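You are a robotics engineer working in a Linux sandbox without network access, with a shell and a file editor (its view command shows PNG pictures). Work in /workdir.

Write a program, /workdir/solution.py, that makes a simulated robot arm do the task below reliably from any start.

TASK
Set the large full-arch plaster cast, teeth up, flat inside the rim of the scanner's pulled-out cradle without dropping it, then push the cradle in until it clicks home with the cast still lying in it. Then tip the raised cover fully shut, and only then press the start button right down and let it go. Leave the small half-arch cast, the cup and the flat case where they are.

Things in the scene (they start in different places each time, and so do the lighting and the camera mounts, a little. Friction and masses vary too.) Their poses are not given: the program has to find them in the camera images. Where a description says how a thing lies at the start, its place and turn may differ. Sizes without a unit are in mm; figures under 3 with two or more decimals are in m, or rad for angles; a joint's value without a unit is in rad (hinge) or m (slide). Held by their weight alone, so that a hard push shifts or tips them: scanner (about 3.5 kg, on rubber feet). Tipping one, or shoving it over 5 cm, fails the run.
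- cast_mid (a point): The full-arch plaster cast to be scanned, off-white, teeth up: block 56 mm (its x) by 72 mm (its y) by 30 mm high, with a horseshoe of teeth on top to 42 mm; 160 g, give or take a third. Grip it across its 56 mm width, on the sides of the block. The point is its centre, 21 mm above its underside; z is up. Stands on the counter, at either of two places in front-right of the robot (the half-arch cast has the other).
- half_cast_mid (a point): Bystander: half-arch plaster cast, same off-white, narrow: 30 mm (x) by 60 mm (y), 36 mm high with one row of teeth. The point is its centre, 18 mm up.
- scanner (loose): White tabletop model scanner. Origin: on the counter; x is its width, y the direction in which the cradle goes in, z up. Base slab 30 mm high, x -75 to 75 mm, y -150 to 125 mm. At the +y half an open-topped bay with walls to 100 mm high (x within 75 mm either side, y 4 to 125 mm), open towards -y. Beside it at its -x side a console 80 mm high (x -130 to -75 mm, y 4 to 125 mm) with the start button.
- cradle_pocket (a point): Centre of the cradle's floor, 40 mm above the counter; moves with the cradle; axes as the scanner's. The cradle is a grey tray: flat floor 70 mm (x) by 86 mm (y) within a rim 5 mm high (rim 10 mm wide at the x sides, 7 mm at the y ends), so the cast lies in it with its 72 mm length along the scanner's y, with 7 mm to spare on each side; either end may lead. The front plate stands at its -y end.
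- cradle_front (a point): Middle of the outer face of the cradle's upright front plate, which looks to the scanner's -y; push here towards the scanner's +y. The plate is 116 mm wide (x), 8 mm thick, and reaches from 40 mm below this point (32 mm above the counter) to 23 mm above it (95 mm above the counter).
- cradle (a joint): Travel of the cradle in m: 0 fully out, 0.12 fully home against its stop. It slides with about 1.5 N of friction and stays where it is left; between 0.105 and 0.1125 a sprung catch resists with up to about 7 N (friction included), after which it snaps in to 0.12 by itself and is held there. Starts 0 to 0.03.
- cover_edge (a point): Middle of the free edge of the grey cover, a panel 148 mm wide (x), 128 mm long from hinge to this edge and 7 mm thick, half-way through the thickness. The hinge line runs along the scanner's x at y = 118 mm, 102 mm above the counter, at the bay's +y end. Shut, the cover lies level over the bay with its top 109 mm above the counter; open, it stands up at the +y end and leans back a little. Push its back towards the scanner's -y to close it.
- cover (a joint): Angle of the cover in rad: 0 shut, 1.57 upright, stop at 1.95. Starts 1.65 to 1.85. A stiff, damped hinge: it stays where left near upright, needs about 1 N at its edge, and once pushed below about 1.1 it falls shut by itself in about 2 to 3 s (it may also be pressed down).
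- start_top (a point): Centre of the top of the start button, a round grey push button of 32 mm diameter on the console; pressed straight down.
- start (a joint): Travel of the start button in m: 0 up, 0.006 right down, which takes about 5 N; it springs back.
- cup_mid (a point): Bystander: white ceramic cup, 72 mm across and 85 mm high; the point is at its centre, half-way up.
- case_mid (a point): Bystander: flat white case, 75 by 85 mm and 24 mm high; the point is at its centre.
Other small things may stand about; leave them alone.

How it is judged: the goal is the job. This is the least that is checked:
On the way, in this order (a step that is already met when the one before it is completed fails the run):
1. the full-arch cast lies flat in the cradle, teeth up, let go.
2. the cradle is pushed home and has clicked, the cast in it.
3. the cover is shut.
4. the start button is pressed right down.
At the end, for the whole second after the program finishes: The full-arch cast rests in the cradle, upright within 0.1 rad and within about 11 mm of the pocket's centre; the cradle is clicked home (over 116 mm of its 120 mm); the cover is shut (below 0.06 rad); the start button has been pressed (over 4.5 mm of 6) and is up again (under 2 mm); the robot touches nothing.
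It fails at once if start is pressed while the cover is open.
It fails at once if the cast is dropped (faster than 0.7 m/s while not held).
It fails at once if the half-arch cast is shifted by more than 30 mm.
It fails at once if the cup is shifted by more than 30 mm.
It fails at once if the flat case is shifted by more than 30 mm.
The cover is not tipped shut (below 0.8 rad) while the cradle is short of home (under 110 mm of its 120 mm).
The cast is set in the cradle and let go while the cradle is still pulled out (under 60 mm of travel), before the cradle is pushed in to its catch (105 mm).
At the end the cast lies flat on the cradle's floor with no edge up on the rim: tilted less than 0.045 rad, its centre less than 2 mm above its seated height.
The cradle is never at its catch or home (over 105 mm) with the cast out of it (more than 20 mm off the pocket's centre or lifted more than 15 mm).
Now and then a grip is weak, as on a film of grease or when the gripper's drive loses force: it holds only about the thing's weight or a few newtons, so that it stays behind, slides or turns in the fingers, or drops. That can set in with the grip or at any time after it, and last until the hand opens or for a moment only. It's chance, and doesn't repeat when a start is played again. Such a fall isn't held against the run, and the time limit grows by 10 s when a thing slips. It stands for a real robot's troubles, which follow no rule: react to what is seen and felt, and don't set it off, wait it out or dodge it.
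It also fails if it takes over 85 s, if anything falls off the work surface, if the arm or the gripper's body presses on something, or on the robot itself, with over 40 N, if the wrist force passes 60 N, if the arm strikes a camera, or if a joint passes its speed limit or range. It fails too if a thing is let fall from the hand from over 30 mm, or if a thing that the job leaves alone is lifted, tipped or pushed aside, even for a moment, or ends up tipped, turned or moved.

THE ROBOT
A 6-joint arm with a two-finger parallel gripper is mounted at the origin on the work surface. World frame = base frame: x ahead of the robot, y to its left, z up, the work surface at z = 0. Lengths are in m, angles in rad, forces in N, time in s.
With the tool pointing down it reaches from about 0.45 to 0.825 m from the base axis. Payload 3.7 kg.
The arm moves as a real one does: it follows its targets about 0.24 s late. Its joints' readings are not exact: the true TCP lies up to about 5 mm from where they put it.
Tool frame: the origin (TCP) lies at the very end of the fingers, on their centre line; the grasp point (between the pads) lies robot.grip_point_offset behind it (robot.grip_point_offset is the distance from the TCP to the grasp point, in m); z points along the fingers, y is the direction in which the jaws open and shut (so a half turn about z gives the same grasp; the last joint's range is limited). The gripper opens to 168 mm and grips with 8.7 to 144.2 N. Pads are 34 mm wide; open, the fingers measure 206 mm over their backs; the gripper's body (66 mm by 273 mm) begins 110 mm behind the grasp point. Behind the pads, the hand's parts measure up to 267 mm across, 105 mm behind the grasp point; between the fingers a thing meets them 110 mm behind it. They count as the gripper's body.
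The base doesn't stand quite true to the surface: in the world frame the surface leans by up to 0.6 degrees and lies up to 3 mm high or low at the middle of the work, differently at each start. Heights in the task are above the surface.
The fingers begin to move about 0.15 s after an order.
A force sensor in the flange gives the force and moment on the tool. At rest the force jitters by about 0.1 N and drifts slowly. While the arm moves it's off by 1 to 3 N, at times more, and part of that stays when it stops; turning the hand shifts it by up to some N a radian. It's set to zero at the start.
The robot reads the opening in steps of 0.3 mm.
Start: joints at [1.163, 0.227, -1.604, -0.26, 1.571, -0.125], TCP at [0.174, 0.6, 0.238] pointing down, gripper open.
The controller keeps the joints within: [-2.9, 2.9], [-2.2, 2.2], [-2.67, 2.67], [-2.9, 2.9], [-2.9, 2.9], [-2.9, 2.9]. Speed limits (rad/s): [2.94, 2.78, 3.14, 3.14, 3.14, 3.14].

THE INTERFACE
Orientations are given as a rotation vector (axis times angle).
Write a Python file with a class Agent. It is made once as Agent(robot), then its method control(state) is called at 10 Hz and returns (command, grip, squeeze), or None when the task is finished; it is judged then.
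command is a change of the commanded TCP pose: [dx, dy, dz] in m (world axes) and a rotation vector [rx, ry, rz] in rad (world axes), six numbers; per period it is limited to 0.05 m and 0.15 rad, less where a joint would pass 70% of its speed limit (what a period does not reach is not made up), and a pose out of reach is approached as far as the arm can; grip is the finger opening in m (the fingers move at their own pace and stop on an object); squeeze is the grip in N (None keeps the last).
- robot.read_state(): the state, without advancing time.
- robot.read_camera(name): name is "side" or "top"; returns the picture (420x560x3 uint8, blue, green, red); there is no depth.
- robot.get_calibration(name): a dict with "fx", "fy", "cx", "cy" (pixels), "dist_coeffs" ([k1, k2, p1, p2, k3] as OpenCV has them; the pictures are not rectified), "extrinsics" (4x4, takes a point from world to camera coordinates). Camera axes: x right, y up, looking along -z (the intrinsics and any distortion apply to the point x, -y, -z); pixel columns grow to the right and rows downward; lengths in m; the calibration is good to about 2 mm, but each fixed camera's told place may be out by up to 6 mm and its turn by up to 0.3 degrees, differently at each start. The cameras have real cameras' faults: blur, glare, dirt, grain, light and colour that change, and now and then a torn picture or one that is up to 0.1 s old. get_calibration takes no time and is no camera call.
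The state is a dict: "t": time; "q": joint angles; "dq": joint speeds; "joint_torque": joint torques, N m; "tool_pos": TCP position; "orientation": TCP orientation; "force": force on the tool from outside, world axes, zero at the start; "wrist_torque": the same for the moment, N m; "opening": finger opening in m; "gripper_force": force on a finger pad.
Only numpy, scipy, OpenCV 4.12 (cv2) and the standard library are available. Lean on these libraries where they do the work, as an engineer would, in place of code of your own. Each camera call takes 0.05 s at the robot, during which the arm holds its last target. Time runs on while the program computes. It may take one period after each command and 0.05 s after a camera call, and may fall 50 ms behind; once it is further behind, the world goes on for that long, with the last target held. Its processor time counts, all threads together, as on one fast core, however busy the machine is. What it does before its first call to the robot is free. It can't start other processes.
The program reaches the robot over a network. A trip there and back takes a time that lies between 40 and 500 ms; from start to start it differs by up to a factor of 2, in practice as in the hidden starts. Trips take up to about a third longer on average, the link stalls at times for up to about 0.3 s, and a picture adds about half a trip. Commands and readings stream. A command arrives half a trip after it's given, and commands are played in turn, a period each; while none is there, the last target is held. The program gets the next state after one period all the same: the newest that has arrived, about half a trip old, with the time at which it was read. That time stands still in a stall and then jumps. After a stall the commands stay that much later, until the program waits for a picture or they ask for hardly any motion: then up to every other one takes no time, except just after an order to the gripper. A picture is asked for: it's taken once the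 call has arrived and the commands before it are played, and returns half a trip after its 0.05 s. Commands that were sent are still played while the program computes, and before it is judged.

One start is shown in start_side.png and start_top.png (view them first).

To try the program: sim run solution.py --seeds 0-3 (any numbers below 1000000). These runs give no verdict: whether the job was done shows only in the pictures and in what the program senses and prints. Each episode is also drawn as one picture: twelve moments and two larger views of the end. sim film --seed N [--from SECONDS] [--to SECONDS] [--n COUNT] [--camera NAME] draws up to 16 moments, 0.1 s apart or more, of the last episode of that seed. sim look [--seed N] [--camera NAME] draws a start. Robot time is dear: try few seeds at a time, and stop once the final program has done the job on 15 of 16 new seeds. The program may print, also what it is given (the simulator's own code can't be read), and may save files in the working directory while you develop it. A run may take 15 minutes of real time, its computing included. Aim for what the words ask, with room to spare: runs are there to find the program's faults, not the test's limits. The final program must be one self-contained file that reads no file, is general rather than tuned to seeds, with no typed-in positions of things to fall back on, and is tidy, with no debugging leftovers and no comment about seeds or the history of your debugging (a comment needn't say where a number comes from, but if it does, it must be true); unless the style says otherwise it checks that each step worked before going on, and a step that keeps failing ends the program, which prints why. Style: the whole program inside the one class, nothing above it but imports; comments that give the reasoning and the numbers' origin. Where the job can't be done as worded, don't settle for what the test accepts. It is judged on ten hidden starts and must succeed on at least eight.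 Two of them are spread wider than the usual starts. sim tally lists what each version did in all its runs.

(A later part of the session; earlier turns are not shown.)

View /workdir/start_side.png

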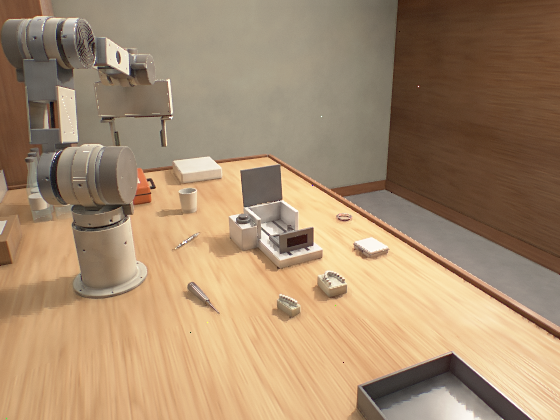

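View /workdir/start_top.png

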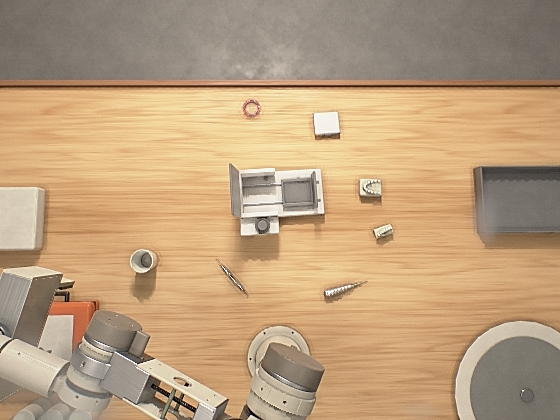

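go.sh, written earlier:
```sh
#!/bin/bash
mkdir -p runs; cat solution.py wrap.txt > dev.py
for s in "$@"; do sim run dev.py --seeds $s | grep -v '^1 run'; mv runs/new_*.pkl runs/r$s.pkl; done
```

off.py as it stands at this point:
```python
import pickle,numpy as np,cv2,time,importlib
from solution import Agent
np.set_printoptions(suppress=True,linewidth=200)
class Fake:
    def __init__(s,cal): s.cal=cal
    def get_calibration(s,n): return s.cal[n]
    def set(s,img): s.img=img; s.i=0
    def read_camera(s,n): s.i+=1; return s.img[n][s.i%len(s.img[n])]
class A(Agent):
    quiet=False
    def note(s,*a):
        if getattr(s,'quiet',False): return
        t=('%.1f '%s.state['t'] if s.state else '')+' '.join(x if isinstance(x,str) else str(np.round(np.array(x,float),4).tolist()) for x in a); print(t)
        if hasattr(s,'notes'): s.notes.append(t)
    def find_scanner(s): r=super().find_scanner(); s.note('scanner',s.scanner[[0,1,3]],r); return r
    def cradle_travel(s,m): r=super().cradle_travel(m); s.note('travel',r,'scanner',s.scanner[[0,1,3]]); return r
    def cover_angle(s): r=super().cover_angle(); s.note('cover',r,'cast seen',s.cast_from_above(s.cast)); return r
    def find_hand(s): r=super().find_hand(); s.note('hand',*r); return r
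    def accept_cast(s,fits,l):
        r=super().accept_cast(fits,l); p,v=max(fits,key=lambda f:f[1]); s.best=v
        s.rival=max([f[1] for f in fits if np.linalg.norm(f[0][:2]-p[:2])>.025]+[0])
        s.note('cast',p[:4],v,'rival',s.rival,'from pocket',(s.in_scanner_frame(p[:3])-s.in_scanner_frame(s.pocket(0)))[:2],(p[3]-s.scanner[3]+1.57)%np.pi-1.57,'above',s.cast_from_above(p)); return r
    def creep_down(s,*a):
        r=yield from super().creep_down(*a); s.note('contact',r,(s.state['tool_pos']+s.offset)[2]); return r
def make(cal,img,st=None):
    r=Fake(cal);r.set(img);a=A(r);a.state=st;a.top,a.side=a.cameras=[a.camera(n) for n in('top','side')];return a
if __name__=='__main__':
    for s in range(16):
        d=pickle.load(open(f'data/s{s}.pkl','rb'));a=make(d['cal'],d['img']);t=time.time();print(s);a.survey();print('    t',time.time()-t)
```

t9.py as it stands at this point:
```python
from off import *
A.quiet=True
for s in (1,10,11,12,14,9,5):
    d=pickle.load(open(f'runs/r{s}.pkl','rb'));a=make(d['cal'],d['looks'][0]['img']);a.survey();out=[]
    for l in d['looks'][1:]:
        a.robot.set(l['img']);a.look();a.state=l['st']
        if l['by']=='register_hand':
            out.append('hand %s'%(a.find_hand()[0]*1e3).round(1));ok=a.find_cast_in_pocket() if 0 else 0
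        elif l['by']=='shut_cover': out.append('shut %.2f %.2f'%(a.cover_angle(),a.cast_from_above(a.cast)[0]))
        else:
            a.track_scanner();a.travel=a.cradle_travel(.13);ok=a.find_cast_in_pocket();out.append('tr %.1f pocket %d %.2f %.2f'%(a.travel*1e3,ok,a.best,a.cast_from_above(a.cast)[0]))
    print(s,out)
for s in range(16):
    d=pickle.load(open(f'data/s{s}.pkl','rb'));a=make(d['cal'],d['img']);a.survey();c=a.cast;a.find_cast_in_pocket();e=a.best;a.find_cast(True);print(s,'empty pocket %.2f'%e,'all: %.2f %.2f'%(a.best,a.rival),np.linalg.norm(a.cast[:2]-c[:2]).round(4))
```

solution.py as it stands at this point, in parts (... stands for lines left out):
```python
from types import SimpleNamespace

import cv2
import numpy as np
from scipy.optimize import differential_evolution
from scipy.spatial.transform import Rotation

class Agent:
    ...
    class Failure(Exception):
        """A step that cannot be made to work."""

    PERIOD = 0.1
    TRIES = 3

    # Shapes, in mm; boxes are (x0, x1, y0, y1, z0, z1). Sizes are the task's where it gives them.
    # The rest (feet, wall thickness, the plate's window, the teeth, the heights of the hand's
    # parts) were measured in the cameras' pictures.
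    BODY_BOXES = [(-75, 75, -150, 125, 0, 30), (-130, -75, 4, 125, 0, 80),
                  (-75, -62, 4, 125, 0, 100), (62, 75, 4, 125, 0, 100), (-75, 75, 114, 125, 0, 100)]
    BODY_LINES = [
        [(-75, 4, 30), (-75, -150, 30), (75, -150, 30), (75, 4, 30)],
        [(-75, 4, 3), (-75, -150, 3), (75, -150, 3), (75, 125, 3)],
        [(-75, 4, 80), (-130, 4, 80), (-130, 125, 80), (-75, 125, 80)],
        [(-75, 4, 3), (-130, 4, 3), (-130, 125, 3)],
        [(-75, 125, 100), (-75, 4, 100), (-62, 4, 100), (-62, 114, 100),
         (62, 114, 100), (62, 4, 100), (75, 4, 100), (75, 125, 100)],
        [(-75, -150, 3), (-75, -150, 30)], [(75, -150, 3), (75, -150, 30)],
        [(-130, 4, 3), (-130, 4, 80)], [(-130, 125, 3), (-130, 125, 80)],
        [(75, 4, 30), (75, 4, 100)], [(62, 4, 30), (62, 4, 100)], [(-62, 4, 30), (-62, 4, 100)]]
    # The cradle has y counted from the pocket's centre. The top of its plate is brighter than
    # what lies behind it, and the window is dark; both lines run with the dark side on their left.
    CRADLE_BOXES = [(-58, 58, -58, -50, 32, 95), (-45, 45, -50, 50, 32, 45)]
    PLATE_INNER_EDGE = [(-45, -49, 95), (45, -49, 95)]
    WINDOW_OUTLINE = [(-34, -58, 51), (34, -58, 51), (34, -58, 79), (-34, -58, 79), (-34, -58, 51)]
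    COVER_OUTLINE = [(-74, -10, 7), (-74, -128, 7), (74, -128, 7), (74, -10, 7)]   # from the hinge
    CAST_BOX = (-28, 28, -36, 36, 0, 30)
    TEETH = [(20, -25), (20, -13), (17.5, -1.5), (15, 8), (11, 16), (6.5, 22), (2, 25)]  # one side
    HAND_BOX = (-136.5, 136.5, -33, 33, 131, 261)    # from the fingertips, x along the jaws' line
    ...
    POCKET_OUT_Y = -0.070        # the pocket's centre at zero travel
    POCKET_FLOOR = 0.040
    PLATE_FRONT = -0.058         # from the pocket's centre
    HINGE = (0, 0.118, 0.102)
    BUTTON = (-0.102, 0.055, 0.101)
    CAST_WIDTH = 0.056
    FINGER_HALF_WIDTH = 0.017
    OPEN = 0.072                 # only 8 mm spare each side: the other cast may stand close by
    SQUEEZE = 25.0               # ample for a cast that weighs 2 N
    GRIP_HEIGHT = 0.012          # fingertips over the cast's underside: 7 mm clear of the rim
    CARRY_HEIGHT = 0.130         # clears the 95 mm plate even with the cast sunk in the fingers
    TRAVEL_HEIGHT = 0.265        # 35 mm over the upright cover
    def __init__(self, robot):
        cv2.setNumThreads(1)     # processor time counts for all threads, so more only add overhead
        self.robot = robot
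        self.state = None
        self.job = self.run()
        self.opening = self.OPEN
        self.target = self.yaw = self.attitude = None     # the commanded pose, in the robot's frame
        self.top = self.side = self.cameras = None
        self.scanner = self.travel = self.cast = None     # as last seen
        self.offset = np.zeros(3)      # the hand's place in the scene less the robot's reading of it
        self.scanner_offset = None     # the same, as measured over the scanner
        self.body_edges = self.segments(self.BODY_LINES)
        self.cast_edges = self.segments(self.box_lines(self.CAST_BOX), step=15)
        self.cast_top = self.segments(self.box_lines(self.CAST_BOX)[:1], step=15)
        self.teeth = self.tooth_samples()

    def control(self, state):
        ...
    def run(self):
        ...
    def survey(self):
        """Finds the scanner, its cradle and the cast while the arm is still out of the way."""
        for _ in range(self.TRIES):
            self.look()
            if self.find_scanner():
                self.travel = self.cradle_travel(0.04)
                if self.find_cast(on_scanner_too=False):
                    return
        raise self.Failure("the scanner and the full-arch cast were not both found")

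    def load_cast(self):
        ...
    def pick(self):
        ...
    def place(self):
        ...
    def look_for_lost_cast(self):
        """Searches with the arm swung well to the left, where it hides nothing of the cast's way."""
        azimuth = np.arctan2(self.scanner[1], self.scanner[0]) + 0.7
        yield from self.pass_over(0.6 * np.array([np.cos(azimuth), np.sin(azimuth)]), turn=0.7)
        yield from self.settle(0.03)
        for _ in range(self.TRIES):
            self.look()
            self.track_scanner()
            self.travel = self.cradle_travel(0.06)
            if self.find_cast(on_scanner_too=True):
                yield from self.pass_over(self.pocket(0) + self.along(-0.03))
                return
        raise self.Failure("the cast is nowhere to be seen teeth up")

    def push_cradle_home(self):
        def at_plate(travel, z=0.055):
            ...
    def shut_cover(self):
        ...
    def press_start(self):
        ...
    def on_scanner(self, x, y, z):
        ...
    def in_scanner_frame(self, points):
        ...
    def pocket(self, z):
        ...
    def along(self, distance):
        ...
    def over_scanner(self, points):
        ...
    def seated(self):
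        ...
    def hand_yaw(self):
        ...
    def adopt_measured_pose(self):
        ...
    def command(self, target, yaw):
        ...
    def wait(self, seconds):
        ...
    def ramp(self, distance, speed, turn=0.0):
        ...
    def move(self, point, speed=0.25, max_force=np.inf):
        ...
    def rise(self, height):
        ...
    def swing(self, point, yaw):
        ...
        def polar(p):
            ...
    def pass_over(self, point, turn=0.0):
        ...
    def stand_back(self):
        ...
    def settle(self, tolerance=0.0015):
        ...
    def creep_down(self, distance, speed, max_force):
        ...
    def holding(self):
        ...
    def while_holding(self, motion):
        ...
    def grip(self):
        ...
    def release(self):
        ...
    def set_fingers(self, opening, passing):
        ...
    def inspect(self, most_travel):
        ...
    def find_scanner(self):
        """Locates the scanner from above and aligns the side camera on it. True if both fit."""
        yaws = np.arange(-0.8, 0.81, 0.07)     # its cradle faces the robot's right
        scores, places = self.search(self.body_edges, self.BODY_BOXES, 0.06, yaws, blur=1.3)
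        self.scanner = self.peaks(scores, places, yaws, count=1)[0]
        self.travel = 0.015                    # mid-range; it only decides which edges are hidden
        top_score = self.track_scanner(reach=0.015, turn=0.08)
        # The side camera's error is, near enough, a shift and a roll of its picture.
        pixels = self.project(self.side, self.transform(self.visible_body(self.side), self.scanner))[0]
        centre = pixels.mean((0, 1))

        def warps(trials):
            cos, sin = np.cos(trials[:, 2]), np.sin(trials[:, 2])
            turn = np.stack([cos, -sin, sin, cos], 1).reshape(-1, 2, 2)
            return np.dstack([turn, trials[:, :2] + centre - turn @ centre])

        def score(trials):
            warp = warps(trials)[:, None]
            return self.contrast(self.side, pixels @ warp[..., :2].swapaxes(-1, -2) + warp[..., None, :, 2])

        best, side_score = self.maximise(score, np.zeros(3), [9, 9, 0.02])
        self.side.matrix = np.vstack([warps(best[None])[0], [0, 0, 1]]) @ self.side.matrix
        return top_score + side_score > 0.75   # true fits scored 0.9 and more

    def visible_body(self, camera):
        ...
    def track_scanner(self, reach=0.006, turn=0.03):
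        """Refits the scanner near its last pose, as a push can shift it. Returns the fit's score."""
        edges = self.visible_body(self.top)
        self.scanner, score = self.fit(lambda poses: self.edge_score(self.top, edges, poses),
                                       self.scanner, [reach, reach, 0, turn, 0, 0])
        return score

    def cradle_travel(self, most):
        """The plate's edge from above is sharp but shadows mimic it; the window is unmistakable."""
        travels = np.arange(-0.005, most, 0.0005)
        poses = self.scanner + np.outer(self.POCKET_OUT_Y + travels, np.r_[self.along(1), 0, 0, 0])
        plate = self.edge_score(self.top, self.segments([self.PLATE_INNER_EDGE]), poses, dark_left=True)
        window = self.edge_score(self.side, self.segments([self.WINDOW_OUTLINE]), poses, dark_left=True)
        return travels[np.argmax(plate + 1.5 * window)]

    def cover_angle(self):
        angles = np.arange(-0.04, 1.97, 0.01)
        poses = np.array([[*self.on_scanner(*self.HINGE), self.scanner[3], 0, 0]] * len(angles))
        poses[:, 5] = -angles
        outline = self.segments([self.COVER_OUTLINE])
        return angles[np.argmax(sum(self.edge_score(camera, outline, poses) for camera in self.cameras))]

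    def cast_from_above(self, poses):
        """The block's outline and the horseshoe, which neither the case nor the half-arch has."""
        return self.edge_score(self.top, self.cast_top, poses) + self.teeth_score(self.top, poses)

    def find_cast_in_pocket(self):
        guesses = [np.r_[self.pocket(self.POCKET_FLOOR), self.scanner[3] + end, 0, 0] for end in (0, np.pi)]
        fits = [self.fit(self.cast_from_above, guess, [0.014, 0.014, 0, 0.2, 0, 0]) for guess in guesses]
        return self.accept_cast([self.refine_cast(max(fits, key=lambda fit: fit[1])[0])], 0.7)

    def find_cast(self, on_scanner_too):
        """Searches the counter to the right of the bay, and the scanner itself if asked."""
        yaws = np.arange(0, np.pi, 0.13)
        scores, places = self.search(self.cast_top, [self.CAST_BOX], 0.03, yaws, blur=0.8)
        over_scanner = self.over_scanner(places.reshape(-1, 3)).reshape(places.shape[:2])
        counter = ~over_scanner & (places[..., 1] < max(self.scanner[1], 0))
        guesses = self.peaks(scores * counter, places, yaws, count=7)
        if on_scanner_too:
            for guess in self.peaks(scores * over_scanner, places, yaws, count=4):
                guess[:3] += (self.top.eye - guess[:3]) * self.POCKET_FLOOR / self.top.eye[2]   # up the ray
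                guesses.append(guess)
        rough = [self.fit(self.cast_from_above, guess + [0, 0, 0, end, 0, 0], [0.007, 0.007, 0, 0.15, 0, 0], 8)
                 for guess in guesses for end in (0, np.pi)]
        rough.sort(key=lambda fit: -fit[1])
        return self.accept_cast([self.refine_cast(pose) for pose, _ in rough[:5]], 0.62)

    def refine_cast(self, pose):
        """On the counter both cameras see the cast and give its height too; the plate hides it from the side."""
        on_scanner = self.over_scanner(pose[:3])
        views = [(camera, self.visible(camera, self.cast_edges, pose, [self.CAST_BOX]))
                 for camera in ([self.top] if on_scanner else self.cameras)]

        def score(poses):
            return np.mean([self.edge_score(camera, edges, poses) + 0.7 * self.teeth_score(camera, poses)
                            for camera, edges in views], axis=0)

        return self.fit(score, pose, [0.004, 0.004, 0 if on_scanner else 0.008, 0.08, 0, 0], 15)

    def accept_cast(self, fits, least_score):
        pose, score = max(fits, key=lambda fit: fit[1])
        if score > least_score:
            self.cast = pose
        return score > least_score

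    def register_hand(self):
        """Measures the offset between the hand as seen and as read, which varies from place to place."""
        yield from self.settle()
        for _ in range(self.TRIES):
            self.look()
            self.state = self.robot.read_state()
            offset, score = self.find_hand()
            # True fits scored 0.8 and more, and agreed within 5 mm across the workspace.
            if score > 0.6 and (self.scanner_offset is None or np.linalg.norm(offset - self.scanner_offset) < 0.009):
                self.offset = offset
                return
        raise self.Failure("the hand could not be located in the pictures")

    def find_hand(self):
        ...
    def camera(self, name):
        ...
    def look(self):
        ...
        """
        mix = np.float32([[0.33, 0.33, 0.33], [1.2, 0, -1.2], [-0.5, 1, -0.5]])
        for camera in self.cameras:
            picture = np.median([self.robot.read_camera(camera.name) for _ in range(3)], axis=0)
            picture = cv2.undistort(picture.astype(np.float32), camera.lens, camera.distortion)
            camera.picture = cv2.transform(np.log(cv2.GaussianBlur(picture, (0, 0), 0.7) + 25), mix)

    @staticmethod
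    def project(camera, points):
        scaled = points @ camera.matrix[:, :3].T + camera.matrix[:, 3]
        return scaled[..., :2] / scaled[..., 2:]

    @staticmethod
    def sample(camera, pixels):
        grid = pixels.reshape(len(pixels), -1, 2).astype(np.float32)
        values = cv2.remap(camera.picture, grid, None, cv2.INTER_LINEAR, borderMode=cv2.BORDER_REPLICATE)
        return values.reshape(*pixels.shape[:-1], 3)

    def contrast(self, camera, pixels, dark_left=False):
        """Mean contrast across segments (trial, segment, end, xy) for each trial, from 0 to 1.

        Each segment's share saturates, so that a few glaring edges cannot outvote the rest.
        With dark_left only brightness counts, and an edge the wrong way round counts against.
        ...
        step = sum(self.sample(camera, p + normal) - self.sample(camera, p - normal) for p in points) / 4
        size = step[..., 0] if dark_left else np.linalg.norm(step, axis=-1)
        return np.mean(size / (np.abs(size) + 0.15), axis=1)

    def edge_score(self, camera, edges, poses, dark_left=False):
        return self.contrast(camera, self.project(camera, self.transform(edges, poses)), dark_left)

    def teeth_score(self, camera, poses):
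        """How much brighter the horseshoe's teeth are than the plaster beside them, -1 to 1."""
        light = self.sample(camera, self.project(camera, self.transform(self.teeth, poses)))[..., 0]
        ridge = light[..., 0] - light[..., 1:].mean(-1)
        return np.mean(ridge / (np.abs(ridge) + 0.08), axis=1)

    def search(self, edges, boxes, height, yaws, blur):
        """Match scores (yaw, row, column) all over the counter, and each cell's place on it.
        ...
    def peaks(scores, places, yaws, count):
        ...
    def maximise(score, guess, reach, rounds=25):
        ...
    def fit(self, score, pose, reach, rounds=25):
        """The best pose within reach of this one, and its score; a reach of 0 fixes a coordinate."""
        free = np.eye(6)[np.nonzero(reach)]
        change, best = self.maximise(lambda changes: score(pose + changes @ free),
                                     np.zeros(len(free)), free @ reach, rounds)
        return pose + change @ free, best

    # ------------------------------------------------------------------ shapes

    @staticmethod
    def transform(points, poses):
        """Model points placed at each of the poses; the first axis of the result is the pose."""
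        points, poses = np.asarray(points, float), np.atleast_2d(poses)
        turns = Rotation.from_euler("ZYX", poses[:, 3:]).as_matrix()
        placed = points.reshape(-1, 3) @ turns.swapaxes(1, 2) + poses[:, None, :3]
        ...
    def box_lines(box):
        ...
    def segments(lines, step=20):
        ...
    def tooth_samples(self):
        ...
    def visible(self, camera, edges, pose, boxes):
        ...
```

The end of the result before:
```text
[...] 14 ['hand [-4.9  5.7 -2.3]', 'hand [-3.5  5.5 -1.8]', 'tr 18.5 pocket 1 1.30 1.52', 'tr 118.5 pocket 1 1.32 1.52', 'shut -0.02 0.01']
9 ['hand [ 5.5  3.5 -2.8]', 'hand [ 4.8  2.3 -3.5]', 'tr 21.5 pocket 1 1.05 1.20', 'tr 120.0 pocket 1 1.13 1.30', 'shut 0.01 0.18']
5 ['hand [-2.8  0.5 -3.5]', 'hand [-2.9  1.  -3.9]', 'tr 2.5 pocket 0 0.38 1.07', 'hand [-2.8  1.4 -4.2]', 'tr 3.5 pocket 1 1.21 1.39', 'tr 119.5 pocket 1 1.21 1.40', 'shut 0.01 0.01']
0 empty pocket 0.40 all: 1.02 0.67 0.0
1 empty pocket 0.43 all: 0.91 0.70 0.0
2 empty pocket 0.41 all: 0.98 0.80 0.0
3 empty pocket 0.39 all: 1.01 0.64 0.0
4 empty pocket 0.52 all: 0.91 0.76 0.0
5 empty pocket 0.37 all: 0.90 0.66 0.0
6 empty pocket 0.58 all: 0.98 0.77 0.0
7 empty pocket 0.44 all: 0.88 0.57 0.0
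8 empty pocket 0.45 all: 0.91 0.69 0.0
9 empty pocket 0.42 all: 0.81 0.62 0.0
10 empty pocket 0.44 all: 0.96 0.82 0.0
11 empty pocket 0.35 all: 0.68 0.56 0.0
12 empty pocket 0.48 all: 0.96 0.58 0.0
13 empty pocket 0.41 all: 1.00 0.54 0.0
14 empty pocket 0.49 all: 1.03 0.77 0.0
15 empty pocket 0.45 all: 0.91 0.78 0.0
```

```bash
cd /workdir; cat > stress.py <<'E'
from off import *
import sys
from multiprocessing import Pool
A.quiet=True
def deg(img,mode,rng):
    out={}
    for n,ims in img.items():
        o=[]
        for im in ims:
            x=im.astype(np.float32);m=np.median(x[150:300,200:420,1])
            if mode==n+'over' or mode=='bothover': x=x*max(1,265/m)
            if mode=='dark': x=x*45/m+rng.normal(0,5,x.shape)
            if mode=='blur': x=cv2.GaussianBlur(x,(0,0),1.3)+rng.normal(0,6,x.shape)
            o.append(x.clip(0,255).astype(np.uint8))
        out[n]=o
    return out
def job(s):
    d=pickle.load(open(f'data/s{s}.pkl','rb'));a=make(d['cal'],d['img']);a.survey();ref=(a.scanner,a.travel,a.cast);r=[]
    for mode in('topover','sideover','bothover','dark','blur'):
        a=make(d['cal'],deg(d['img'],mode,np.random.default_rng(s)))
        try: a.survey();r.append('%4.1f %4.1f %5.1f %.2f/%.2f'%(1e3*np.linalg.norm(a.scanner[:2]-ref[0][:2]),1e3*(a.travel-ref[1]),1e3*np.linalg.norm(a.cast[:3]-ref[2][:3]),a.best,a.rival))
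        except Exception as e: r.append('FAIL %4.1f      %.2f/%.2f'%(1e3*np.linalg.norm(a.scanner[:2]-ref[0][:2]),getattr(a,'best',0),getattr(a,'rival',0)))
    return '%2d '%s+' | '.join(r)
with Pool(4) as p: print('\n'.join(p.map(job,range(16))))
E
OMP_NUM_THREADS=1 python3 stress.py
```

```text
 0  0.4  0.0   0.2 0.88/0.49 |  0.0  0.0   0.7 0.92/0.51 |  0.4  0.0   0.6 0.79/0.45 |  0.1  0.0   0.3 0.91/0.52 |  0.4  0.5   0.9 0.69/0.51
 1  0.2  0.0   0.4 0.82/0.47 |  0.0  0.0   1.4 0.85/0.50 |  0.2  0.0   1.2 0.77/0.44 |  0.1  0.0   0.3 0.80/0.52 |  0.3  0.0   0.4 0.71/0.50
 2  0.1  0.0   0.4 0.90/0.51 |  0.0  0.0   1.9 0.86/0.53 |  0.1  0.0   2.3 0.78/0.53 |  0.1 -1.0   1.2 0.87/0.53 |  0.6  2.0   1.8 0.69/0.52
 3  0.3  0.0   0.4 0.93/0.64 |  0.0  0.5   1.1 0.94/0.66 |  0.3  0.5   1.0 0.87/0.66 |  0.3  0.0   0.6 0.89/0.57 |  0.1  3.5   2.2 0.67/0.53
 4  0.5  0.0   0.5 0.76/0.48 |  0.0 -10.5   4.7 0.88/0.53 |  0.5 -1.0   4.8 0.76/0.47 |  0.2  0.0   0.3 0.79/0.52 |  0.7 -1.0   2.9 0.65/0.53
 5  0.0 -0.5   0.3 0.82/0.44 |  0.0  0.0   1.0 0.83/0.49 |  0.0  0.0   1.3 0.75/0.44 |  0.1 -0.5   0.4 0.77/0.49 | FAIL  0.6      0.61/0.46
 6  0.4  0.5   0.9 0.89/0.49 |  0.0  0.0   1.1 0.88/0.55 |  0.4  0.5   1.8 0.80/0.47 |  0.1  0.5   0.5 0.89/0.53 |  0.7  0.5   2.4 0.70/0.53
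 7  0.3  0.5   0.3 0.80/0.49 |  0.0  0.5   0.3 0.82/0.52 |  0.3  0.5   2.6 0.73/0.48 |  0.1  0.0   1.6 0.77/0.51 | FAIL  0.3      0.60/0.50
 8  0.1  0.0   0.4 0.83/0.48 |  0.0 -2.0   1.7 0.73/0.52 |  0.1 -1.5   1.7 0.65/0.47 |  0.2  0.0   0.2 0.78/0.55 | FAIL  0.4      0.61/0.53
 9  0.5  0.0   0.4 0.73/0.47 |  0.0  0.0   2.1 0.64/0.47 | FAIL  0.5      0.54/0.45 |  0.3 -0.5   0.9 0.69/0.47 | FAIL  0.6      0.56/0.46
10  0.3  0.0   0.4 0.81/0.49 |  0.0  0.5   0.9 0.82/0.51 |  0.3  0.5   0.6 0.67/0.46 |  0.2  0.0   0.8 0.85/0.51 |  0.4  0.5   1.8 0.66/0.51
11 FAIL  1.3      0.55/0.47 | FAIL  0.0      0.54/0.53 | FAIL  1.3      0.00/0.00 | FAIL  1.7      0.48/0.45 | FAIL  0.2      0.00/0.00
12  0.6 -0.5   0.3 0.82/0.52 |  0.0  0.5   3.1 0.73/0.49 | FAIL  0.6      0.61/0.45 |  0.1  0.0   0.2 0.84/0.57 |  0.6 -0.5   1.6 0.63/0.53
13  0.2  0.0   0.8 0.89/0.51 |  0.0  0.5   3.2 0.87/0.54 |  0.2  0.5   3.2 0.77/0.50 |  0.1  0.0   0.6 0.90/0.51 |  0.7  1.0   1.1 0.69/0.51
14  0.4  0.0   0.8 0.91/0.46 |  0.0 -1.0   2.0 0.89/0.49 |  0.4 -0.5   2.8 0.78/0.44 |  0.3 -0.5   0.5 0.93/0.54 |  0.2 -1.5   1.8 0.69/0.52
15  0.2  0.0   1.6 0.71/0.54 |  0.0 -9.5   3.7 0.75/0.52 | FAIL  0.2      0.53/0.47 |  0.3  1.5   4.1 0.78/0.59 | FAIL  0.2      0.52/0.51
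```

```bash
cd /workdir; python3 - <<'E'
s=open('solution.py').read()
s=s.replace('''[(-62, 4, 30), (-62, 4, 100)]]
''','''[(-62, 4, 30), (-62, 4, 100)],
        # Dark parts, which show even in an overexposed picture: the button's collar, the rails.
        [(-102 + 24 * np.cos(a), 55 + 24 * np.sin(a), 81) for a in np.linspace(np.pi, 2 * np.pi, 7)],
        *([(x, 10, 31), (x, 110, 31)] for x in (-35, -25, 25, 35))]
''')
s=s.replace("(feet, wall thickness, the plate's window, the teeth, the heights of the hand's\n    # parts)","(feet, wall thickness, collar, rails, the plate's window, the teeth, the heights of\n    # the hand's parts)")
s=s.replace("> 0.75   # true fits scored 0.9 and more","> 0.6    # true fits scored about 0.9 and more")
s=s.replace('''                if self.find_cast(on_scanner_too=False):
                    return
''','''                self.cast, self.cast_score = self.find_cast(on_scanner_too=False)
                if self.cast_score > 0.5:      # 0.7 to 1 was usual, depending on the light
                    return
''')
s=s.replace('''            if self.find_cast(on_scanner_too=True):
''','''            self.cast, score = self.find_cast(on_scanner_too=True)
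            if score > 0.75 * self.cast_score:     # other things scored about 0.6 of it
''')
s=s.replace('''        self.offset = np.zeros(3) ''','''        self.cast_score = None         # how well the cast fitted at first, as a yardstick for this light
        self.offset = np.zeros(3) ''')
s=s.replace('''    def find_cast_in_pocket(self):
''','''    def find_cast_in_pocket(self):
        """Whether the cast is in or on the pocket; if so its pose is noted."""
''')
s=s.replace('''        return self.accept_cast([self.refine_cast(max(fits, key=lambda fit: fit[1])[0])], 0.7)
''','''        pose, score = self.refine_cast(self.best(fits)[0])
        found = score > 0.55 * self.cast_score     # an empty pocket scored a third of it at most
        if found:
            self.cast = pose
        return found
''')
s=s.replace('''"""Searches the counter to the right of the bay, and the scanner itself if asked."""''','''"""The best pose and its score on the counter to the right of the bay, or on the scanner."""''')
s=s.replace("return self.accept_cast([self.refine_cast(pose) for pose, _ in rough[:5]], 0.62)","return self.best([self.refine_cast(pose) for pose, _ in rough[:5]])")
s=s.replace('''        """On the counter both cameras see the cast and give its height too; the plate hides it from the side."""''','''        """On the counter both cameras see the cast, which gives its height too.

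        On the scanner the plate hides it from the side. The top view alone scores about 0.25
        higher, for true and false fits alike, so that is taken off.
        """''')
s=s.replace("for camera, edges in views], axis=0)","for camera, edges in views], axis=0) - 0.25 * on_scanner")
a=s.index("    def accept_cast");b=s.index("    def register_hand")
s=s[:a]+s[b:]
s=s.replace('''    # ------------------------------------------------------------------ shapes
''','''    @staticmethod
    def best(fits):
        return max(fits, key=lambda fit: fit[1])

    # ------------------------------------------------------------------ shapes
''')
open('solution.py','w').write(s)
for f in('wrap.txt','off.py'):
    w=open(f).read()
    w=w.replace("def accept_cast(s,fits,l):","def best(s,fits):").replace("r=super().accept_cast(fits,l); p,v=max(fits,key=lambda f:f[1]); s.best=v","r=super().best(fits); p,v=r; s.bestv=v")
    open(f,'w').write(w)
E
sed -i 's/a\.best,/a.bestv,/;s/"best"/"bestv"/;'"s/'best'/'bestv'/" stress.py; OMP_NUM_THREADS=1 python3 stress.py;  python3 off.py | grep -E "travel" | cut -c1-90 | tr '\n' ' '
```

```text
 0  0.3  0.0   0.2 0.88/0.49 |  0.0  0.5   0.4 0.91/0.51 |  0.3  0.5   0.6 0.77/0.45 |  0.1  0.0   0.5 0.91/0.52 |  0.4  0.5   0.9 0.69/0.52
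 1  0.2 -0.5   0.2 0.87/0.47 |  0.0  0.0   0.8 0.85/0.50 |  0.2 -0.5   0.8 0.88/0.43 |  0.1  0.0   0.6 0.78/0.52 |  0.1  0.5   0.8 0.70/0.50
 2  0.1  0.0   0.5 0.92/0.52 |  0.0  0.0   0.6 0.89/0.53 |  0.1  0.0   0.6 0.80/0.53 |  0.2 -0.5   0.7 0.87/0.53 |  0.4  2.0   1.5 0.70/0.53
 3  0.4  0.0   0.2 0.92/0.61 |  0.0  0.5   1.5 0.94/0.66 |  0.4  0.0   1.3 0.87/0.66 |  0.3 -0.5   0.5 0.88/0.56 |  0.6  3.5   2.3 0.66/0.53
 4  0.2  0.0   0.4 0.74/0.48 |  0.0 -10.0   4.4 0.88/0.53 |  0.2 -1.0   4.5 0.75/0.47 |  0.1  0.0   0.3 0.80/0.52 |  0.6 -1.0   3.0 0.65/0.53
 5  0.2  0.0   0.2 0.81/0.44 |  0.0  0.5   1.1 0.83/0.47 |  0.2  0.0   1.0 0.75/0.44 |  0.0  0.0   0.7 0.76/0.49 |  0.5 -0.5   2.1 0.60/0.46
 6  0.3  0.0   0.9 0.90/0.49 |  0.0  0.0   1.2 0.89/0.56 |  0.3  0.0   1.7 0.81/0.48 |  0.1  0.0   0.7 0.89/0.54 |  0.5  0.0   2.2 0.70/0.53
 7  0.4  0.0   0.5 0.80/0.49 |  0.0  0.0   1.6 0.82/0.52 |  0.4  0.5   2.9 0.74/0.48 |  0.2  0.0   1.1 0.78/0.51 |  0.3 -1.0   1.7 0.61/0.50
 8  0.0  0.0   0.5 0.82/0.50 |  0.0 -2.5   1.2 0.73/0.51 |  0.0 -1.5   1.6 0.66/0.47 |  0.4 -0.5   1.3 0.81/0.54 |  0.2 -2.0   1.8 0.61/0.53
 9  0.2  0.5   0.3 0.73/0.46 |  0.0  1.0   3.2 0.64/0.47 |  0.2  1.0   2.5 0.56/0.45 |  0.2  0.0   0.7 0.69/0.46 |  0.3  1.0   2.6 0.56/0.47
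10  0.1  0.5   0.4 0.81/0.49 |  0.0  0.5   1.0 0.82/0.51 |  0.1  0.5   0.6 0.66/0.46 |  0.2  0.0   0.6 0.85/0.51 |  0.3  0.5   1.1 0.66/0.51
11  1.2  1.0 371.9 0.55/0.48 |  0.0  0.0 376.4 0.55/0.51 |  1.2  1.0 376.1 0.54/0.47 | FAIL  1.6      0.49/0.45 | FAIL  0.4      0.48/0.47
12  0.6 -0.5   0.6 0.83/0.52 |  0.0  0.5   3.8 0.74/0.49 |  0.6  0.0   3.6 0.61/0.45 |  0.2  0.0   0.4 0.84/0.57 |  0.1 -0.5   1.5 0.63/0.53
13  0.2 -0.5   0.9 0.89/0.52 |  0.0  0.0   0.7 0.91/0.53 |  0.2  0.0   0.5 0.80/0.50 |  0.4  0.0   0.4 0.90/0.51 |  0.5  1.5   1.0 0.69/0.51
14  0.2  0.0   0.6 0.91/0.46 |  0.0 -1.0   1.8 0.89/0.49 |  0.2 -0.5   3.3 0.78/0.44 |  0.4 -1.0   0.3 0.93/0.54 |  0.5 -1.5   1.7 0.69/0.52
15  0.5 -0.5   0.4 0.70/0.54 |  0.0 -10.0   3.8 0.74/0.52 |  0.5 -1.0   3.6 0.53/0.47 |  0.2  1.0   4.0 0.78/0.59 |  0.4  0.0 232.2 0.56/0.55
travel 0.023 scanner [0.6029, 0.0277, -0.1981] travel 0.011 scanner [0.5847, 0.0448, 0.1804] travel 0.0175 scanner [0.5088, 0.1679, -0.1632] travel 0.001 scanner [0.6223, 0.1201, 0.0403] travel 0.0165 scanner [0.6085, 0.1251, -0.1754] travel 0.0025 scanner [0.6483, -0.0053, -0.0915] travel 0.0285 scanner [0.5657, 0.1691, -0.0481] travel 0.006 scanner [0.5302, 0.0043, -0.0991] travel 0.025 scanner [0.6026, 0.0609, 0.1133] travel 0.0205 scanner [0.5796, 0.101, 0.1045] travel 0.0155 scanner [0.5249, 0.0066, -0.1456] travel 0.003 scanner [0.5505, 0.0374, -0.1888] travel 0.0085 scanner [0.4591, 0.2369, -0.1297] travel 0.0005 scanner [0.5424, 0.1343, -0.0951] travel 0.018 scanner [0.5605, 0.1462, 0.1573] travel 0.0145 scanner [0.535, 0.1608, -0.177]
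```

```bash
cd /workdir; cat > t10.py <<'E'
from off import *
import itertools
A.quiet=True
T=np.arange(-.005,.045,.0005);D=[]
def ridge(a,pts,P,c=.05):
    l=a.sample(a.top,a.project(a.top,a.transform(pts,P)))[...,0];r=l[...,1:].min(-1)-l[...,0];return np.mean(r/(abs(r)+c),1)
def cues(a):
    P=a.scanner+np.outer(-.07+T,np.r_[a.along(1),0,0,0]);e=lambda l,c=a.top,P=P:a.edge_score(c,a.segments(l),P,True)
    top=[e([a.PLATE_INNER_EDGE]),e([[(45,51,45),(-45,51,45)]]),e([[(58,-49,95),(47,-49,95)],[(-47,-49,95),(-58,-49,95)]]),e([[(-58,-58,95),(58,-58,95)]]),
      ridge(a,np.array([[(x,42+k,41) for k in(0,4.5,-4.5)] for x in np.linspace(-30,30,20)])/1e3,P)]
    return np.array(top),[e([a.WINDOW_OUTLINE],a.side,P+np.r_[a.along(s),0,0,0]) for s in(0,-.003,.003,-.006,.006)]
tr={}
for s in range(16):
    d=pickle.load(open(f'data/s{s}.pkl','rb'));a=make(d['cal'],d['img']);a.survey();tr[s]=a.travel;D.append((a.travel,*cues(a)))
for s in (1,10,11,12,14,9,5):
    d=pickle.load(open(f'runs/r{s}.pkl','rb'));a=make(d['cal'],d['looks'][0]['img']);a.survey()
    l=[l for l in d['looks'] if l['by']=='load_cast'][-1];a.robot.set(l['img']);a.look();a.track_scanner();D.append((tr[s],*cues(a)))
R=[]
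for w in itertools.product((1,),(0,.5,1),(0,.5,1),(0,.5),(0,.5,1),(1.5,2.5)):
    E=np.array([[T[(np.array(w[:5])@top+w[5]*x).argmax()]-t for x in win] for t,top,win in D])*1e3
    R.append(((abs(E)>4).sum(),np.sqrt((E**2).mean()).round(2),w,(abs(E)>4).sum(0),abs(E[:,0]).max()))
R.sort(key=lambda r:r[:2])
for r in R[:14]+[r for r in R if r[2][1:5]==(0,0,0,0)]: print(r)
E
python3 t10.py
```

```text
(np.int64(0), np.float64(0.93), (1, 0.5, 0, 0, 0.5, 1.5), array([0, 0, 0, 0, 0]), np.float64(1.9999999999999982))
(np.int64(0), np.float64(0.96), (1, 0, 0, 0, 0.5, 1.5), array([0, 0, 0, 0, 0]), np.float64(1.9999999999999982))
(np.int64(0), np.float64(0.99), (1, 0, 0.5, 0, 0.5, 1.5), array([0, 0, 0, 0, 0]), np.float64(2.4999999999999987))
(np.int64(0), np.float64(1.05), (1, 0.5, 0.5, 0, 0.5, 1.5), array([0, 0, 0, 0, 0]), np.float64(2.4999999999999987))
(np.int64(0), np.float64(1.07), (1, 0, 0.5, 0, 0.5, 2.5), array([0, 0, 0, 0, 0]), np.float64(2.4999999999999987))
(np.int64(0), np.float64(1.11), (1, 0.5, 0, 0, 1, 1.5), array([0, 0, 0, 0, 0]), np.float64(2.4999999999999987))
(np.int64(0), np.float64(1.12), (1, 0, 1, 0, 0.5, 1.5), array([0, 0, 0, 0, 0]), np.float64(2.4999999999999987))
(np.int64(0), np.float64(1.12), (1, 0.5, 0, 0.5, 0.5, 1.5), array([0, 0, 0, 0, 0]), np.float64(2.4999999999999987))
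(np.int64(0), np.float64(1.12), (1, 0.5, 0.5, 0, 0.5, 2.5), array([0, 0, 0, 0, 0]), np.float64(2.4999999999999987))
(np.int64(0), np.float64(1.15), (1, 0, 0.5, 0, 1, 1.5), array([0, 0, 0, 0, 0]), np.float64(2.4999999999999987))
(np.int64(0), np.float64(1.15), (1, 0, 0.5, 0, 1, 2.5), array([0, 0, 0, 0, 0]), np.float64(2.4999999999999987))
(np.int64(0), np.float64(1.15), (1, 0, 1, 0, 1, 1.5), array([0, 0, 0, 0, 0]), np.float64(2.4999999999999987))
(np.int64(0), np.float64(1.16), (1, 0, 0, 0.5, 0.5, 1.5), array([0, 0, 0, 0, 0]), np.float64(2.4999999999999987))
(np.int64(0), np.float64(1.18), (1, 0.5, 0, 0.5, 0.5, 2.5), array([0, 0, 0, 0, 0]), np.float64(2.4999999999999987))
(np.int64(9), np.float64(3.18), (1, 0, 0, 0, 0, 1.5), array([0, 0, 0, 1, 8]), np.float64(1.0000000000000009))
(np.int64(13), np.float64(3.74), (1, 0, 0, 0, 0, 2.5), array([ 0,  0,  0,  2, 11]), np.float64(0.9999999999999974))
```

```bash
cd /workdir; python3 - <<'E'
s=open('solution.py').read()
a=s.index("    # The cradle has y counted");b=s.index("    WINDOW_OUTLINE")
s=s[:a]+'''    # The cradle has y counted from the pocket's centre. Its lines run with the darker side on
    # their left. The groove inside the rear rim is given as a point and one to either side.
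    CRADLE_BOXES = [(-58, 58, -58, -50, 32, 95), (-45, 45, -50, 50, 32, 45)]
    PLATE_INNER_EDGE = [(-45, -49, 95), (45, -49, 95)]
    TRAY_REAR_EDGE = [(45, 51, 45), (-45, 51, 45)]
    GROOVE = [[(x, y, 41) for y in (42, 46.5, 37.5)] for x in range(-30, 31, 3)]
'''+s[b:]
s=s.replace("    TEETH = [","    CASE_BOX = (-37.5, 37.5, -42.5, 42.5, 0, 24)\n    TEETH = [")
a=s.index("    def cradle_travel");b=s.index("    def cover_angle")
s=s[:a]+'''    def cradle_travel(self, most):
        """The cradle's travel, from four cues of which none will do alone.

        The three from above are sharp, but shadows and the plate's other edge mimic them about
        10 mm off. The window is unmistakable, but from the side only good to about 4 mm.
        """
        travels = np.arange(-0.005, most, 0.0005)
        poses = self.scanner + np.outer(self.POCKET_OUT_Y + travels, np.r_[self.along(1), 0, 0, 0])

        def edge(camera, line):
            return self.edge_score(camera, self.segments([line]), poses, dark_left=True)

        score = (edge(self.top, self.PLATE_INNER_EDGE) + 0.5 * edge(self.top, self.TRAY_REAR_EDGE)
                 - 0.5 * self.ridge_score(self.top, np.array(self.GROOVE) / 1000, poses)
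                 + 1.5 * edge(self.side, self.WINDOW_OUTLINE))
        return travels[np.argmax(score)]

'''+s[b:]
s=s.replace('''    def teeth_score(self, camera, poses):
        """How much brighter the horseshoe's teeth are than the plaster beside them, -1 to 1."""
        light = self.sample(camera, self.project(camera, self.transform(self.teeth, poses)))[..., 0]''','''    def ridge_score(self, camera, triples, poses):
        """How much brighter the first point of each triple is than the two beside it, -1 to 1."""
        light = self.sample(camera, self.project(camera, self.transform(triples, poses)))[..., 0]''')
s=s.replace("self.teeth_score(self.top, poses)","self.ridge_score(self.top, self.teeth, poses)").replace("self.teeth_score(camera, poses)","self.ridge_score(camera, self.teeth, poses)")
s=s.replace('''        guesses = self.peaks(scores * counter, places, yaws, count=7)
''','''        guesses = [guess for guess in self.peaks(scores * counter, places, yaws, count=7) if not self.is_case(guess)]
''')
s=s.replace('''    def refine_cast(self''','''    def is_case(self, guess):
        """Whether the flat case's outline explains this place clearly better than the cast's does."""
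        def outline_fit(box, turn):
            edges = self.segments(self.box_lines(box)[:1], step=15)
            return self.fit(lambda poses: self.edge_score(self.top, edges, poses),
                            guess + [0, 0, 0, turn, 0, 0], [0.018, 0.018, 0, 0.1, 0, 0], 12)[1]

        return max(outline_fit(self.CASE_BOX, turn) for turn in (0, np.pi / 2)) > 1.05 * outline_fit(self.CAST_BOX, 0)

    def refine_cast(self''')
open('solution.py','w').write(s)
E
cat > t11.py <<'E'
from off import *
A.quiet=True
def is_case(self,guess):
    def of(box,turn):
        e=self.segments(self.box_lines(box)[:1],step=15)
        return self.fit(lambda p:self.edge_score(self.top,e,p),guess+[0,0,0,turn,0,0],[.018,.018,0,.1,0,0],12)[1]
    r=max(of(self.CASE_BOX,t) for t in(0,np.pi/2))/of(self.CAST_BOX,0);self.o.append((guess[:2],r));return r>1.05
A.is_case=is_case
for s in range(16):
    d=pickle.load(open(f'data/s{s}.pkl','rb'));a=make(d['cal'],d['img']);a.o=[];t=time.time();a.survey()
    print(s,round(a.travel,4),'cast',[round(r,2) for g,r in a.o if np.linalg.norm(g-a.cast[:2])<.012],'case',[round(r,2) for g,r in a.o if g[0]>.73],round(time.time()-t,2))
E
OMP_NUM_THREADS=1 python3 t11.py | sed 's/np.float64//g;s/np.float32//g'; OMP_NUM_THREADS=1 python3 stress.py
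```

```text
0 0.0235 cast [(0.66)] case [(1.37), (1.35), (0.95)] 1.66
1 0.01 cast [(0.67)] case [(1.31), (1.34), (1.2)] 1.57
2 0.019 cast [(0.75)] case [(1.32), (1.37), (0.7)] 1.56
3 0.0005 cast [(0.69)] case [(1.33), (1.37)] 1.61
4 0.017 cast [(0.75)] case [(1.34), (1.34)] 1.58
5 0.0025 cast [(0.69)] case [(1.32), (1.38)] 1.59
6 0.0285 cast [(0.79)] case [(1.33), (1.34), (0.73)] 1.57
7 0.0065 cast [(0.82)] case [(1.33), (1.34), (1.17)] 1.52
8 0.0255 cast [(0.73)] case [(1.3), (1.37)] 1.66
9 0.0205 cast [(0.71)] case [(1.34), (1.45)] 1.41
10 0.0155 cast [(0.69)] case [(1.32), (1.36), (0.89)] 1.24
11 0.003 cast [(0.78)] case [(1.31), (1.4), (1.52), (1.11), (1.05), (1.14)] 1.19
12 0.01 cast [(0.76)] case [(1.34), (1.39), (0.88)] 1.68
13 0.001 cast [(0.71)] case [(1.3), (1.33)] 1.72
14 0.0185 cast [(0.73)] case [(1.3), (1.4)] 1.38
15 0.0155 cast [(0.69)] case [(1.32), (1.36), (1.1)] 1.2
 0  0.3 -0.5   0.2 0.88/0.50 |  0.0  0.0   0.4 0.91/0.44 |  0.3 -0.5   0.6 0.77/0.47 |  0.1  0.0   0.5 0.91/0.47 |  0.4  0.0   0.9 0.69/0.42
 1  0.2 -0.5   0.2 0.87/0.39 |  0.0  0.0   0.8 0.85/0.48 |  0.2 -0.5   0.8 0.88/0.40 |  0.1  0.0   0.6 0.78/0.43 |  0.1  1.0   0.8 0.70/0.36
 2  0.1  0.0   0.5 0.92/0.52 |  0.0  0.0   0.6 0.89/0.49 |  0.1  0.0   0.6 0.80/0.53 |  0.2 -0.5   0.7 0.87/0.43 |  0.4 -1.0   1.5 0.70/0.42
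 3  0.4  0.0   0.2 0.92/0.61 |  0.0  0.5   1.5 0.94/0.66 |  0.4  0.0   1.3 0.87/0.66 |  0.3 -0.5   0.5 0.88/0.56 |  0.6  2.5   2.3 0.66/0.49
 4  0.2  0.0   0.4 0.74/0.48 |  0.0 -0.5   4.4 0.88/0.40 |  0.2 -0.5   4.5 0.75/0.41 |  0.1  0.0   0.3 0.80/0.41 |  0.6  0.0   3.0 0.65/0.36
 5  0.2 -0.5   0.2 0.81/0.42 |  0.0  0.0   1.1 0.83/0.39 |  0.2 -0.5   1.0 0.75/0.41 |  0.0  0.0   0.7 0.76/0.41 |  0.5 -1.0   2.1 0.60/0.38
 6  0.3  0.0   0.9 0.90/0.43 |  0.0  0.0   1.2 0.89/0.51 |  0.3  0.0   1.7 0.81/0.46 |  0.1  0.0   0.7 0.89/0.41 |  0.5  0.5   2.2 0.70/0.26
 7  0.4  0.0   0.5 0.80/0.49 |  0.0  0.0   1.6 0.82/0.52 |  0.4  0.0   2.9 0.74/0.48 |  0.2  0.0   1.1 0.78/0.49 |  0.3 -1.0   1.7 0.61/0.41
 8  0.0  0.0   0.5 0.82/0.50 |  0.0  0.0   1.2 0.73/0.44 |  0.0  0.0   1.6 0.66/0.47 |  0.4  0.5   1.3 0.81/0.48 |  0.2  0.5   1.8 0.61/0.43
 9  0.2  0.0   0.3 0.73/0.45 |  0.0  0.5   3.2 0.64/0.42 |  0.2  0.5   2.5 0.56/0.45 |  0.2  0.0   0.7 0.69/0.40 |  0.3  0.5   2.6 0.56/0.33
10  0.1  0.0   0.4 0.81/0.44 |  0.0  0.0   1.0 0.82/0.43 |  0.1  0.0   0.6 0.66/0.41 |  0.2  0.0   0.6 0.85/0.43 |  0.3  0.5   1.1 0.66/0.36
11  1.2  1.0   0.5 0.63/0.44 |  0.0 -0.5   1.5 0.51/0.00 | FAIL  1.2      0.46/0.44 |  1.6  1.0   0.5 0.58/0.39 | FAIL  0.4      0.47/0.33
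12  0.6 -0.5   0.6 0.83/0.52 |  0.0  0.0   3.8 0.74/0.49 |  0.6 -0.5   3.6 0.61/0.45 |  0.2 -0.5   0.4 0.84/0.57 |  0.1  0.5   1.5 0.63/0.44
13  0.2 -0.5   0.9 0.89/0.46 |  0.0  0.0   0.7 0.91/0.49 |  0.2 -0.5   0.5 0.80/0.48 |  0.4  0.0   0.4 0.90/0.48 |  0.5  1.0   1.0 0.69/0.37
14  0.2 -0.5   0.6 0.91/0.46 |  0.0 -0.5   1.8 0.89/0.54 |  0.2 -0.5   3.3 0.78/0.44 |  0.4 -0.5   0.3 0.93/0.48 |  0.5 -1.5   1.7 0.69/0.44
15  0.5 -0.5   0.4 0.70/0.47 |  0.0 -0.5   3.8 0.74/0.46 |  0.5 -0.5   3.6 0.53/0.47 |  0.2  0.0   4.0 0.78/0.49 |  0.4  0.5   1.8 0.55/0.39
```

```bash
cd /workdir; python3 - <<'E'
s=open('solution.py').read()
s=s.replace('''        guesses = [guess for guess in self.peaks(scores * counter, places, yaws, count=7) if not self.is_case(guess)]
''','''        guesses = list(islice(filterfalse(self.is_case, self.peaks(scores * counter, places, yaws, count=16)), 5))
''').replace("from types import","from itertools import filterfalse, islice\nfrom types import")
s=s.replace("max(fits, key=lambda fit: fit[1])\n\n    # ---","max(fits, key=lambda fit: fit[1], default=(None, 0))\n\n    # ---")
s=s.replace("> 0.5:      # 0.7","> 0.45:     # 0.7")
open('solution.py','w').write(s)
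E
OMP_NUM_THREADS=1 python3 stress.py | sed -n '10p;12p;16p'
cat > sm.sh <<'E'
grep -vE "drawn|printed" | sed -E 's/ rival [0-9.]+ from pocket/ rel/; s/peaks \(.*\): //'
E
./go.sh 20 21 22 23 | bash sm.sh
```

```text
 9  0.2  0.0   0.3 0.73/0.45 |  0.0  0.5   3.2 0.64/0.42 |  0.2  0.5   2.5 0.56/0.45 |  0.2  0.0   0.7 0.69/0.40 |  0.3  0.5   2.6 0.56/0.33
11  1.2  1.0   0.5 0.63/0.44 |  0.0 -0.5   1.5 0.51/0.38 |  1.2  1.0   1.7 0.46/0.44 |  1.6  1.0   0.5 0.58/0.39 |  0.4  0.0   2.5 0.47/0.33
15  0.5 -0.5   0.4 0.70/0.47 |  0.0 -0.5   3.8 0.74/0.46 |  0.5 -0.5   3.6 0.53/0.47 |  0.2  0.0   4.0 0.78/0.49 |  0.4  0.5   1.8 0.55/0.39
seed 20: ran (51.38 s, 0.92 s of it while the program computed)
  {'wrist_N': 20.31, 'joint_speed': 0.35}
    0.0 scanner [0.6004, 0.13, 0.0115] 1.0
    0.0 travel 0.011 scanner [0.6004, 0.13, 0.0115]
    0.0 cast [0.3366, -0.2567, 0.005, 5.8584] 1.0894 rel [-0.2683, -0.3246] -0.4363 above [1.4165]
    7.5 hand [-0.001, -0.0041, -0.0048] 1.0262
    10.6 hand [-0.002, -0.0041, -0.0024] 1.0234
    20.2 contact 1.0 0.0561
    22.3 travel 0.012 scanner [0.6002, 0.1285, 0.0126]
    22.3 cast [0.5987, 0.0698, 0.04, 0.0079] 1.4981 rel [-0.0022, -0.0006] -0.0046 above [1.4981]
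    31.6 travel 0.1195 scanner [0.5999, 0.1286, 0.0128]
    31.6 cast [0.5974, 0.178, 0.04, 0.0162] 1.4485 rel [-0.0019, -0.0001] 0.0034 above [1.4485]
    39.2 cover -0.02 cast seen [0.0848]
    45.3 contact 1.0 0.0998
    49.2 contact 1.0 0.0943
    Done: cast loaded, cradle home, cover shut, start pressed.
seed 21: ran (50.26 s, 1.07 s of it while the program computed)
  {'wrist_N': 21.78, 'joint_speed': 0.37}
    0.0 scanner [0.5302, 0.1592, -0.1649] 1.0
    0.0 travel 0.02 scanner [0.5302, 0.1592, -0.1649]
    0.0 cast [0.5787, -0.321, 0.0051, 0.4021] 0.8781 rel [0.1267, -0.4157] 0.5669 above [1.3455]
    8.0 hand [0.0022, 0.0057, -0.0019] 1.0331
    11.2 hand [0.0029, 0.0058, -0.0026] 0.9516
    20.7 contact 1.0 0.0565
    22.9 travel 0.021 scanner [0.5302, 0.1592, -0.1645]
    22.9 cast [0.5244, 0.1102, 0.04, -0.1611] 1.5633 rel [0.0023, -0.0002] 0.0034 above [1.5633]
    32.0 travel 0.122 scanner [0.5305, 0.159, -0.1676]
    32.0 cast [0.5413, 0.2099, 0.04, -0.1595] 1.578 rel [0.0022, 0.0001] 0.0081 above [1.578]
    39.6 cover 0.01 cast seen [0.0103]
    44.5 contact 1.0 0.1047
    48.1 contact 1.0 0.0991
    Done: cast loaded, cradle home, cover shut, start pressed.
seed 22: ran (50.03 s, 1.24 s of it while the program computed)
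  {'wrist_N': 20.71, 'joint_speed': 0.28}
    0.0 scanner [0.5985, 0.0447, 0.0633] 1.0
    0.0 travel 0.0125 scanner [0.5985, 0.0447, 0.0633]
    0.0 cast [0.4592, -0.1667, 0.0027, 0.2743] 1.0486 rel [-0.1525, -0.1447] 0.2109 above [1.4279]
    7.9 hand [-0.0037, -0.0016, -0.0017] 0.9338
    10.4 hand [-0.0027, -0.0028, -0.0019] 0.9201
    19.5 contact 1.0 0.0552
    21.7 travel 0.0115 scanner [0.5986, 0.0453, 0.0642]
    21.7 cast [0.6027, -0.0157, 0.04, 0.0648] 1.5622 rel [0.0002, -0.0027] 0.0005 above [1.5622]
    31.1 travel 0.117 scanner [0.5993, 0.0454, 0.0644]
    31.1 cast [0.597, 0.0901, 0.04, 0.0617] 1.5671 rel [0.0006, -0.0023] -0.0028 above [1.5671]
    38.6 cover -0.01 cast seen [0.0185]
    44.2 contact 1.0 0.1017
    47.8 contact 1.0 0.0962
    Done: cast loaded, cradle home, cover shut, start pressed.
seed 23: ran (58.72 s, 1.42 s of it while the program computed)
  {'wrist_N': 21.28, 'joint_speed': 0.32}
    0.0 scanner [0.5137, 0.099, -0.1536] 1.0
    0.0 travel 0.017 scanner [0.5137, 0.099, -0.1536]
    0.0 cast [0.5372, -0.2596, 0.0043, 0.18] 1.0292 rel [0.0781, -0.2978] 0.3336 above [1.3962]
    8.5 hand [-0.0011, -0.0041, -0.0042] 1.0929
    11.4 hand [-0.0025, -0.0042, -0.0045] 1.0999
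    20.4 contact 1.0 0.0554
    22.6 travel 0.0165 scanner [0.5137, 0.099, -0.1537]
    22.6 cast [0.5052, 0.0445, 0.04, -0.1589] 1.5849 rel [-0.0001, -0.0017] -0.0053 above [1.5849]
    32.1 travel 0.121 scanner [0.5128, 0.0958, -0.1599]
    32.1 cast [0.5212, 0.1432, 0.04, -0.1477] 1.6162 rel [0.0008, -0.0029] 0.0122 above [1.6162]
    40.1 cover -0.01 cast seen [0.0198]
    46.2 contact 1.0 0.1008
    49.1 contact 1.0 0.0966
    The button's full stroke was not felt; pressing again.
    52.8 contact 1.0 0.1023
    56.5 contact 1.0 0.0966
    Done: cast loaded, cradle home, cover shut, start pressed.
```

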